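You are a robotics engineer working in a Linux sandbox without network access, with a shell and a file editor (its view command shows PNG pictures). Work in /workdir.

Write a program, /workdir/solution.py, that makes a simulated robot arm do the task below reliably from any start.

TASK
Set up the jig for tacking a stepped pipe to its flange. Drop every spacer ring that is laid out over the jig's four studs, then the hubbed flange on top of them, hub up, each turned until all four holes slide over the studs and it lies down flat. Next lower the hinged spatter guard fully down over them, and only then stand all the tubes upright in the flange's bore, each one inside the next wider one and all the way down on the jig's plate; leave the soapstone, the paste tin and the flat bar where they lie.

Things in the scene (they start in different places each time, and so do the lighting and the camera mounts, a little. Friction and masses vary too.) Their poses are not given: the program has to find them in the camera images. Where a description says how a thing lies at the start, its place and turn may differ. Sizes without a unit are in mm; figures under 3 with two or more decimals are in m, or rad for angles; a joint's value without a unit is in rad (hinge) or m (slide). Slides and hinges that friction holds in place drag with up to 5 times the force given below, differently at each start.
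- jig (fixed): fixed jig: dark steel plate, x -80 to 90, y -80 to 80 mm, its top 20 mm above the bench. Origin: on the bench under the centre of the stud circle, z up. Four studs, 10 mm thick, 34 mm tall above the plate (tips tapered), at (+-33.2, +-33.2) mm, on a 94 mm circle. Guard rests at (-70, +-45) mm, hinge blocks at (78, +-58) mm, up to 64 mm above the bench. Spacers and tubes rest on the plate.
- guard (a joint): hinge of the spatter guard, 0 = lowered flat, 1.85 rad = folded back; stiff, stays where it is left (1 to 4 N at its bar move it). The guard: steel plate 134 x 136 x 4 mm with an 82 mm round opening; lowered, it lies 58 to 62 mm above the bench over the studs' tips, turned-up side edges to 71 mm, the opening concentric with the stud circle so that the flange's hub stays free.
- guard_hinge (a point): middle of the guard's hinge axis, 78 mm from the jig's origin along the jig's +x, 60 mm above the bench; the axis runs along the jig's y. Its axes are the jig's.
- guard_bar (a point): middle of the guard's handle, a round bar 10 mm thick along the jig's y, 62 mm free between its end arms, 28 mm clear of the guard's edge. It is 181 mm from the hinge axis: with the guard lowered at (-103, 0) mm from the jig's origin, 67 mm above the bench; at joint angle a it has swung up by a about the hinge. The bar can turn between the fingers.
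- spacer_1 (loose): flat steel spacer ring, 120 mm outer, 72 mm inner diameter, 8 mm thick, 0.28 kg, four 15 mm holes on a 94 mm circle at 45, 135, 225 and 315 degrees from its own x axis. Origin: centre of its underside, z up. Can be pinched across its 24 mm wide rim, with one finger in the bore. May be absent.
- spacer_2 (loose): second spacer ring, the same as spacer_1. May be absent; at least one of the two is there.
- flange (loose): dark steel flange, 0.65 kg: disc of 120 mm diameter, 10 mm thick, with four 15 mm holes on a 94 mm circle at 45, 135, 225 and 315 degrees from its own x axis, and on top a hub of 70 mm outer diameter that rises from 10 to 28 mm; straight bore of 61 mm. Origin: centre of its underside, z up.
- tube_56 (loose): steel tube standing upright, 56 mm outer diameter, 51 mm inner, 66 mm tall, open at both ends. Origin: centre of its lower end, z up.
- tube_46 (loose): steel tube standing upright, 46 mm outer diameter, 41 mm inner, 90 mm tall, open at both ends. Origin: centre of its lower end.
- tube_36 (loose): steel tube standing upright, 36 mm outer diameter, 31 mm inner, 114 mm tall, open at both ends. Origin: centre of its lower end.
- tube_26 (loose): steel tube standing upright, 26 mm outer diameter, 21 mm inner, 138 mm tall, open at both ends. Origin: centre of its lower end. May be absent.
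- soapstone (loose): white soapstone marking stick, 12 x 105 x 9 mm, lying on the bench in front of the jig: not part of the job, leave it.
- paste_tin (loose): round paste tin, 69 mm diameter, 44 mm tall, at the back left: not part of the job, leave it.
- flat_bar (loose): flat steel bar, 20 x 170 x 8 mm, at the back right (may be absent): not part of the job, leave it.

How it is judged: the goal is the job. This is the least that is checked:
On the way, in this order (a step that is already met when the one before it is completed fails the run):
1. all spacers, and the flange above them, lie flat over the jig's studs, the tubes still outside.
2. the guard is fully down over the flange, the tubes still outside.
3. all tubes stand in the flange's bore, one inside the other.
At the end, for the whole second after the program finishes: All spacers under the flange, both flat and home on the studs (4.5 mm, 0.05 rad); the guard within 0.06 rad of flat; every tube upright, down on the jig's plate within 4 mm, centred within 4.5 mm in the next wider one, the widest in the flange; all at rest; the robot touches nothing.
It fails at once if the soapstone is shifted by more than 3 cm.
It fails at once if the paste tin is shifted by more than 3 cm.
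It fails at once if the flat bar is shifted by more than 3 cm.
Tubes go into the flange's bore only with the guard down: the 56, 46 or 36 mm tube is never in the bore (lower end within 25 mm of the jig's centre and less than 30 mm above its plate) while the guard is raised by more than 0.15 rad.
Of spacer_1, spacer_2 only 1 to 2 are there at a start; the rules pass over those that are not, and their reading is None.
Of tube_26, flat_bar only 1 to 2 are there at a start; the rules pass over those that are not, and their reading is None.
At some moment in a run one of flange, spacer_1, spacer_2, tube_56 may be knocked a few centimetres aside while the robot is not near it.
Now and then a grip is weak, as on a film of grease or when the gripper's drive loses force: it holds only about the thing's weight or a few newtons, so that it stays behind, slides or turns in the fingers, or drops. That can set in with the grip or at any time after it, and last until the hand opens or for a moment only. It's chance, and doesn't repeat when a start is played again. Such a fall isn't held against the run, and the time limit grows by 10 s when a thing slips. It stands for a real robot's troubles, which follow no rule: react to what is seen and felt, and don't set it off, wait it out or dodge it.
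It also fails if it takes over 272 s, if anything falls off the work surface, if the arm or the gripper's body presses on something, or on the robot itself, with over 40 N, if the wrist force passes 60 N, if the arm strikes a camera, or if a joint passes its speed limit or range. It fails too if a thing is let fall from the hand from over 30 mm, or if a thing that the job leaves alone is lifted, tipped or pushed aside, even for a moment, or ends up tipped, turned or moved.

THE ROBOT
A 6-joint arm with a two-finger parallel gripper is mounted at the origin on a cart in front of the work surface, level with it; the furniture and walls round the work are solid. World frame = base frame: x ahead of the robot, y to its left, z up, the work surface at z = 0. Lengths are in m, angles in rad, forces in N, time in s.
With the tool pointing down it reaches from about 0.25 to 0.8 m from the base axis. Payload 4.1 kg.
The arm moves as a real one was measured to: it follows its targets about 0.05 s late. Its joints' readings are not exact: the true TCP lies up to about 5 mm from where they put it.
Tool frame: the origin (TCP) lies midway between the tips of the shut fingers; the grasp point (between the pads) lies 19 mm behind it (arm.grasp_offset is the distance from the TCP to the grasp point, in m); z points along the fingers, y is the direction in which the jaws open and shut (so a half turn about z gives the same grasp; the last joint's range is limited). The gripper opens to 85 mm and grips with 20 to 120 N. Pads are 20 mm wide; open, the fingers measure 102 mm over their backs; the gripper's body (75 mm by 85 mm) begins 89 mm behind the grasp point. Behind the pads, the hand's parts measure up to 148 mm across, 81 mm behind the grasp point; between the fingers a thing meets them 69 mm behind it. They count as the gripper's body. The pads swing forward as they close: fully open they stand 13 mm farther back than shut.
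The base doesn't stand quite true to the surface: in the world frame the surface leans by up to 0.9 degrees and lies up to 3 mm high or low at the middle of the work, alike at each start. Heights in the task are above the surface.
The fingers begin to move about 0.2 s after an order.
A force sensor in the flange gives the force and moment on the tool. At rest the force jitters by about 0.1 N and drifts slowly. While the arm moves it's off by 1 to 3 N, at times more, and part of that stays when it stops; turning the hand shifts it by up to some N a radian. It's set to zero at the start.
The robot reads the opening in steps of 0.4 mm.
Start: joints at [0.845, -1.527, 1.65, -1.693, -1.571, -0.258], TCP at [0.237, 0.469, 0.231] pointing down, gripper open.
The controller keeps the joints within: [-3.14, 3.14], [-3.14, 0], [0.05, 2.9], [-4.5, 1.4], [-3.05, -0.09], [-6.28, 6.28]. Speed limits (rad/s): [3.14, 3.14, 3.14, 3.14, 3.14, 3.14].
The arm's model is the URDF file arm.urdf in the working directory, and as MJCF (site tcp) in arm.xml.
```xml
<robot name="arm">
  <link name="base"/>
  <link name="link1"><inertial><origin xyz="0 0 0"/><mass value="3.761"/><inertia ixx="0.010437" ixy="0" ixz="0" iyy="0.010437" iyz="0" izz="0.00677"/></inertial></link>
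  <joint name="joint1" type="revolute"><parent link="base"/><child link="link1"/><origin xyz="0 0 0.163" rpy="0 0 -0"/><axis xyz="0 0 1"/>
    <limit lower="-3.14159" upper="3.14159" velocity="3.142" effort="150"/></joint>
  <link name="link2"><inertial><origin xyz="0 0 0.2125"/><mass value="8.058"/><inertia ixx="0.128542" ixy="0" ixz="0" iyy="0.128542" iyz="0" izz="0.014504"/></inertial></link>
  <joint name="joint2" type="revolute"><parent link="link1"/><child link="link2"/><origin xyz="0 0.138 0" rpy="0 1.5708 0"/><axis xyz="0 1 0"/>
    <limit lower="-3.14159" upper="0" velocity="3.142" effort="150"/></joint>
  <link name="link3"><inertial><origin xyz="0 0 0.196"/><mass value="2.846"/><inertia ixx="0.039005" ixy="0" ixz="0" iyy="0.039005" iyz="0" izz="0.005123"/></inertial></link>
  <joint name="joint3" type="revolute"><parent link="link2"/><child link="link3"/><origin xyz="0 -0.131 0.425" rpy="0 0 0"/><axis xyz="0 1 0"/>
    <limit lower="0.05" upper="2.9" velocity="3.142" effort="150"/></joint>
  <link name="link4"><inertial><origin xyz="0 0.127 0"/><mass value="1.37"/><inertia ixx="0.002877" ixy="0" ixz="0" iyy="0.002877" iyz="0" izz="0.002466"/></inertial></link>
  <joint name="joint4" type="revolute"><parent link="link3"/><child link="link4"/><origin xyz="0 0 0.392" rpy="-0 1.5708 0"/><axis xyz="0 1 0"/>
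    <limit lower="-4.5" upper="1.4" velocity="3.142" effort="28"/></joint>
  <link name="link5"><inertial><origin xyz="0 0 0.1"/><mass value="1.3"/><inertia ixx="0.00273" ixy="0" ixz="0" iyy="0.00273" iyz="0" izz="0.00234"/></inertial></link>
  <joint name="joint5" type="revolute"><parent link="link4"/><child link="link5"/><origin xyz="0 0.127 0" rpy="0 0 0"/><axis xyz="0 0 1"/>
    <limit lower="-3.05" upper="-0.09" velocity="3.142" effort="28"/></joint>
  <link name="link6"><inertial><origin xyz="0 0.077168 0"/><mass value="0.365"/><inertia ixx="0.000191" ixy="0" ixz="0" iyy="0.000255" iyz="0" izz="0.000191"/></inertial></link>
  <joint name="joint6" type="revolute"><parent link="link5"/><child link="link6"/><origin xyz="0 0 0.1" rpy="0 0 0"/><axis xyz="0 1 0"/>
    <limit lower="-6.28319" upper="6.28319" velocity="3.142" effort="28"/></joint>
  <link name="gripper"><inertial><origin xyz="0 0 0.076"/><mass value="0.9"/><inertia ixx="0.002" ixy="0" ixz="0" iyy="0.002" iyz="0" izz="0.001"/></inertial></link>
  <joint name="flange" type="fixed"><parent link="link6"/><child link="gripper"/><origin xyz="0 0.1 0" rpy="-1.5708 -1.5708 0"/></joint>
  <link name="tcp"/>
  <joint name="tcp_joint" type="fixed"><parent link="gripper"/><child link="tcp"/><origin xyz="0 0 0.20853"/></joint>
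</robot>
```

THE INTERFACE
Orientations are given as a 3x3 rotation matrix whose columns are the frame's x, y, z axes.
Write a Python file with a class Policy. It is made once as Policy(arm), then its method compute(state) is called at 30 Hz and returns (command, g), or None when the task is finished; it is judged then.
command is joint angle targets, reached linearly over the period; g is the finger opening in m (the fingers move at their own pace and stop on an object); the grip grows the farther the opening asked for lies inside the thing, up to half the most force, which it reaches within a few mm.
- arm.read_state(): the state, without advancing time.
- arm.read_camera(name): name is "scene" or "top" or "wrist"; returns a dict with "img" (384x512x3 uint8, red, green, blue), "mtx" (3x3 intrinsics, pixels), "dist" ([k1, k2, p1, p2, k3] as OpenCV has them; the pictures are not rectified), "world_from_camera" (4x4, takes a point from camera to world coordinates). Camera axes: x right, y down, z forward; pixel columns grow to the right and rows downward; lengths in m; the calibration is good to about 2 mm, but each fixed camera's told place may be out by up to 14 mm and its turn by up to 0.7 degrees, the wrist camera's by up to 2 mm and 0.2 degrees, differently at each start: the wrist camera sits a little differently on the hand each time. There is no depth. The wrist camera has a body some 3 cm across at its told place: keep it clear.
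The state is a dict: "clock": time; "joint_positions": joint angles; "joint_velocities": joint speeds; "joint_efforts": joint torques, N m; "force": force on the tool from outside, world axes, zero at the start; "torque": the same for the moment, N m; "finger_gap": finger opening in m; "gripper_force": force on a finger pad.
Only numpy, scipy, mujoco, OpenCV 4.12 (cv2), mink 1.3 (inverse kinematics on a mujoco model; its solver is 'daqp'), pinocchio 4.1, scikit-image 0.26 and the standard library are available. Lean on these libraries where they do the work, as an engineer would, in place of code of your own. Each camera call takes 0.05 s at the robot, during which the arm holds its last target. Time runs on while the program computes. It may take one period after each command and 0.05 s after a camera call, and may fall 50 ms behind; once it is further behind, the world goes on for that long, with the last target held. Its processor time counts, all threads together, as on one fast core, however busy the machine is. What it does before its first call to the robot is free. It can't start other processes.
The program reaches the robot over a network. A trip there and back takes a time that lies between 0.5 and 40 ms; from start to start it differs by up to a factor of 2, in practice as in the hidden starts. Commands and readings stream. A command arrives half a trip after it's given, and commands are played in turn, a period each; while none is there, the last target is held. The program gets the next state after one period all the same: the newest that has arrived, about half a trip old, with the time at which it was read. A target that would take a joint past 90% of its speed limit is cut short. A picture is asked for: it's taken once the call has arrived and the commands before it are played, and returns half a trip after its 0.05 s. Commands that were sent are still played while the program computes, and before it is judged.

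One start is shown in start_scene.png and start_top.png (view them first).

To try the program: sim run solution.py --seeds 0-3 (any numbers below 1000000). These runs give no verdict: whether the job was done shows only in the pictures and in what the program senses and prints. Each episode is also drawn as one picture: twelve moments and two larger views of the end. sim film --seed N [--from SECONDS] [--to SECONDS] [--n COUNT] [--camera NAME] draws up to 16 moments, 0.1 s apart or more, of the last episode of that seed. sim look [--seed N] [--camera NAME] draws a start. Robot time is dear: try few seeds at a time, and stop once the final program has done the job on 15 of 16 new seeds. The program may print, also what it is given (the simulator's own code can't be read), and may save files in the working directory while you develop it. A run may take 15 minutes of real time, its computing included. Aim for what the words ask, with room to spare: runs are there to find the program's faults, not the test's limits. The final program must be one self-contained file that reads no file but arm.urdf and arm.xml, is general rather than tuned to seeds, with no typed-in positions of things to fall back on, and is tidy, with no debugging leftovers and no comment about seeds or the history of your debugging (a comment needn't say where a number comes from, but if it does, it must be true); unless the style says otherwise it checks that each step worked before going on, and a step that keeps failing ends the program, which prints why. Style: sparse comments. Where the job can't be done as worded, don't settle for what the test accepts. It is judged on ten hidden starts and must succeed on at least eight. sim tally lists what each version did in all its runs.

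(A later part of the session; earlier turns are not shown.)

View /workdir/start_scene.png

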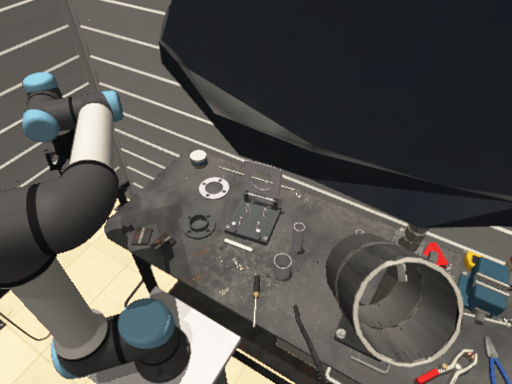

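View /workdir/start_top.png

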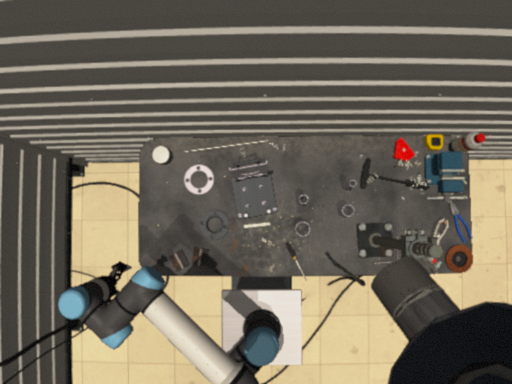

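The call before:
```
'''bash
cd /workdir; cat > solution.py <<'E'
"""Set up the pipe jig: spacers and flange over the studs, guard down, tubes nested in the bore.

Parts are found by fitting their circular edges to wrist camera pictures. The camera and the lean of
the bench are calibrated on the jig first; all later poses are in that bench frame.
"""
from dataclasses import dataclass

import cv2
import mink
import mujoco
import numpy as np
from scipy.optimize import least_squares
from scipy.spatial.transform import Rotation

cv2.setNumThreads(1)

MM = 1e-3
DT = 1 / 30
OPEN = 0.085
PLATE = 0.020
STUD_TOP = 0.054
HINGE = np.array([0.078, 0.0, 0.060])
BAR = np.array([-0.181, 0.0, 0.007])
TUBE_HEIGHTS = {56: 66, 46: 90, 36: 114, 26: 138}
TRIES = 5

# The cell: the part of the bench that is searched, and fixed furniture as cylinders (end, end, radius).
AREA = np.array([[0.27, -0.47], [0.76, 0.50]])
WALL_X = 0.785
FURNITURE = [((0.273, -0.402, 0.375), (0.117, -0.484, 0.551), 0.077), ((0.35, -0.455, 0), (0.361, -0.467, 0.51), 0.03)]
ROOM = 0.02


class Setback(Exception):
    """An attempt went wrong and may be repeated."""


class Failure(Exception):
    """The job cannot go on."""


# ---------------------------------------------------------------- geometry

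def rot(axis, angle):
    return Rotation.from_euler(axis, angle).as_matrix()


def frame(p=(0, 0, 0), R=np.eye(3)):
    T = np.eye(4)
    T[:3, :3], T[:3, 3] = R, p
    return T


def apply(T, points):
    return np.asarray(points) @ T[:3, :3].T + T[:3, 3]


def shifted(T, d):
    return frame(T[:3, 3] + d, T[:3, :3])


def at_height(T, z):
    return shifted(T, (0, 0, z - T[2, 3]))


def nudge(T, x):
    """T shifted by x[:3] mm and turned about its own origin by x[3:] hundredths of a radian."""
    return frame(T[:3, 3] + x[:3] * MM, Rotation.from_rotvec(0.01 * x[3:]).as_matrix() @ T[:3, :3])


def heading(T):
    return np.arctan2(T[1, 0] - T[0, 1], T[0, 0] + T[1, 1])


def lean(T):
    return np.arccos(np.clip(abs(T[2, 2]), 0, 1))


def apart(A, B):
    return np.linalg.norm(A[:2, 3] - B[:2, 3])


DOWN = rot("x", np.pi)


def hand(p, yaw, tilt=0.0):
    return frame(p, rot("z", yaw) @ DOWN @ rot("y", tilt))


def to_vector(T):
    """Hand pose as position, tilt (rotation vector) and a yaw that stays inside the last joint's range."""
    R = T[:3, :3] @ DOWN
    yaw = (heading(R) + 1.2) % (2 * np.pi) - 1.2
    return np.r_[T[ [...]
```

View /tmp/a.png

```text
dev/d/s458186.pkl
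[ 0.4806 -0.0508  0.0043] 0.7047951817512512 14.173049072
[ 0.481  -0.0499 -0.0021] [ 0.0003 -0.0013 -0.0002] 1.0126603481392362 0.8764108193887247 14.339724721000001
find spacer [ 0.4198  0.179  -0.001 ] match 0.99 support 0.85 face 2.25
find flange [ 0.5265  0.3361 -0.001 ] match 0.70 support 0.71 face 1.03
find flange [0.6631 0.3456 0.0026] match 0.35 support 0.27 face 1.00
find tube_56 [ 0.4579 -0.2294  0.0005] match 0.82 support 0.71 face 0.98
find tube_46 [ 0.5702 -0.3942  0.002 ] match 0.86 support 0.69 face 1.01
find tube_36 [ 0.4506 -0.3345 -0.    ] match 0.92 support 0.71 face 1.01
find tube_36 [ 0.3728 -0.4137 -0.035 ] match 0.42 support 0.44 face 0.95
find tube_26 [ 0.5837 -0.2603  0.0021] match 0.84 support 0.70 face 0.98
find tube_26 [ 0.4098 -0.3605  0.0147] match 0.41 support 0.47 face 1.00
find tube_26 [ 0.7001 -0.0922  0.011 ] match 0.40 support 0.24 face 0.99
find tube_26 [ 0.7036 -0.1507 -0.0018] match 0.39 support 0.18 face 1.00
   0.0 s  found spacer, flange, tube_56, tube_46, tube_36, tube_26
[0.6615 0.3445 0.    ] 19.056211108
guard 1.6300000000000001 0.6169549588164592 0.36071287605427305 19.429662501000003
dev/d/s464775.pkl
[ 0.5688 -0.0047  0.0049] 0.7190694808959961 7.997034214000003
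[ 0.5682 -0.0072  0.0004] [ 0.0014 -0.0003 -0.0001] 1.008470031054379 0.8894894853908213 8.192807995999999
find spacer [ 0.6206  0.2513 -0.0005] match 1.00 support 0.95 face 2.01
find spacer [ 0.4237  0.2215 -0.0015] match 1.00 support 0.87 face 2.17
find spacer [ 0.4237  0.2215 -0.0015] match 1.00 support 0.87 face 2.17
find flange [ 0.4848  0.4036 -0.0028] match 0.77 support 0.78 face 0.97
find flange [0.6461 0.4226 0.004 ] match 0.44 support 0.32 face 0.97
find tube_56 [ 0.438  -0.2994  0.0008] match 0.73 support 0.73 face 1.02
find tube_46 [ 0.4049 -0.1457 -0.0001] match 0.76 support 0.74 face 1.07
find tube_36 [ 0.536  -0.2104  0.0014] match 0.91 support 0.70 face 0.97
find tube_36 [0.7084 0.0231 0.0034] match 0.41 support 0.31 face 0.99
find tube_36 [ 0.3664 -0.4241 -0.0501] match 0.38 support 0.49 face 0.96
find tube_36 [0.6748 0.4555 0.0061] match 0.36 support 0.24 face 1.02
find tube_26 [ 0.5456 -0.2874  0.0008] match 0.92 support 0.77 face 1.01
find tube_26 [0.6703 0.0476 0.0265] match 0.46 support 0.42 face 0.99
find tube_26 [0.6721 0.4898 0.0097] match 0.39 support 0.27 face 1.00
find tube_26 [ 0.4148 -0.3527  0.0258] match 0.38 support 0.49 face 0.99
   0.0 s  found spacer, spacer, flange, tube_56, tube_46, tube_36, tube_26
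[0.645 0.418 0.   ] 12.505630769
guard 1.6 0.6853281656901041 0.5988335933081165 12.926164987
dev/d/s488636.pkl
[0.531  0.0296 0.0063] 0.5899781584739685 7.950925804000001
[0.5302 0.0286 0.0021] [0.0002 0.0009 0.0001] 1.007055082104278 0.8698650360107422 8.145116327000004
find spacer [ 0.5368  0.4202 -0.0007] match 1.00 support 0.99 face 2.32
find spacer [0.5574 0.2389 0.0003] match 0.99 support 0.93 face 1.95
find spacer [0.5574 0.2389 0.0003] match 0.99 support 0.93 face 1.95
find flange [ 0.4126  0.203  -0.0088] match 0.57 support 0.45 face 0.91
find flange [0.6482 0.3677 0.0355] match 0.38 support 0.30 face 1.00
find tube_56 [ 0.4181 -0.2417  0.0002] match 0.65 support 0.61 face 0.99
find tube_46 [ 0.5141 -0.2816  0.0009] match 0.83 support 0.68 face 1.01
find tube_36 [ 0.6072 -0.3651 -0.0003] match 0.94 support 0.77 face 0.96
find tube_36 [ 0.3982 -0.3744  0.0131] match 0.47 support 0.58 face 0.98
find tube_26 [ 0.589  -0.159   0.0016] match 0.93 support 0.75 face 0.98
find tube_26 [ 0.4323 -0.3246  0.0603] match 0.41 support 0.61 face 1.02
find tube_26 [ 0.419  -0.1062 -0.0006] match 0.39 support 0.22 face 0.98
find tube_26 [0.6699 0.4881 0.0155] match 0.37 support 0.28 face 0.98
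   0.0 s  found spacer, spacer, flange, tube_56, tube_46, tube_36, tube_26
[0.651  0.3745 0.    ] 12.631902219000004
guard 1.61 0.5890626518974477 0.5494540805730345 13.008885107000005
dev/d/s492041.pkl
[ 0.5093 -0.0291  0.0061] 0.6412655115127563 7.843892925000006
[ 0.5086 -0.0297 -0.0008] [0.0006 0.0003 0.0001] 1.0137660487490823 0.8921414145940467 8.027025840999997
find spacer [ 0.4746  0.4222 -0.002 ] match 1.00 support 0.91 face 2.16
find spacer [ 0.5422  0.2597 -0.0006] match 0.99 support 0.87 face 2.07
find spacer [ 0.5422  0.2597 -0.0006] match 0.99 support 0.87 face 2.07
find flange [ 0.3927  0.2105 -0.0014] match 0.71 support 0.78 face 1.11
find flange [0.7443 0.1803 0.0029] match 0.40 support 0.30 face 1.15
find tube_56 [ 0.5336 -0.2411  0.0005] match 0.89 support 0.73 face 0.99
find tube_46 [ 0.4958 -0.3188  0.0004] match 0.85 support 0.82 face 1.00
find tube_46 [ 0.378  -0.4044 -0.0003] match 0.36 support 0.53 face 0.97
find tube_36 [ 0.6444 -0.3049 -0.0064] match 0.93 support 0.97 face 0.99
find tube_36 [ 0.4005 -0.3715  0.0192] match 0.52 support 0.66 face 0.98
find tube_26 [ 0.4124 -0.2241  0.002 ] match 0.84 support 0.78 face 1.01
find tube_26 [ 0.4357 -0.3201  0.0684] match 0.39 support 0.82 face 1.01
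find tube_26 [ 0.6316 -0.2708  0.0001] match 0.39 support 0.44 face 0.98
find tube_26 [0.67   0.4868 0.0176] match 0.37 support 0.26 face 0.99
   0.0 s  found spacer, spacer, flange, tube_56, tube_46, tube_36, tube_26
[0.657  0.3385 0.    ] 12.060121488000007
guard 1.69 0.8066462175878464 0.49952297296998727 12.327492891999995
```

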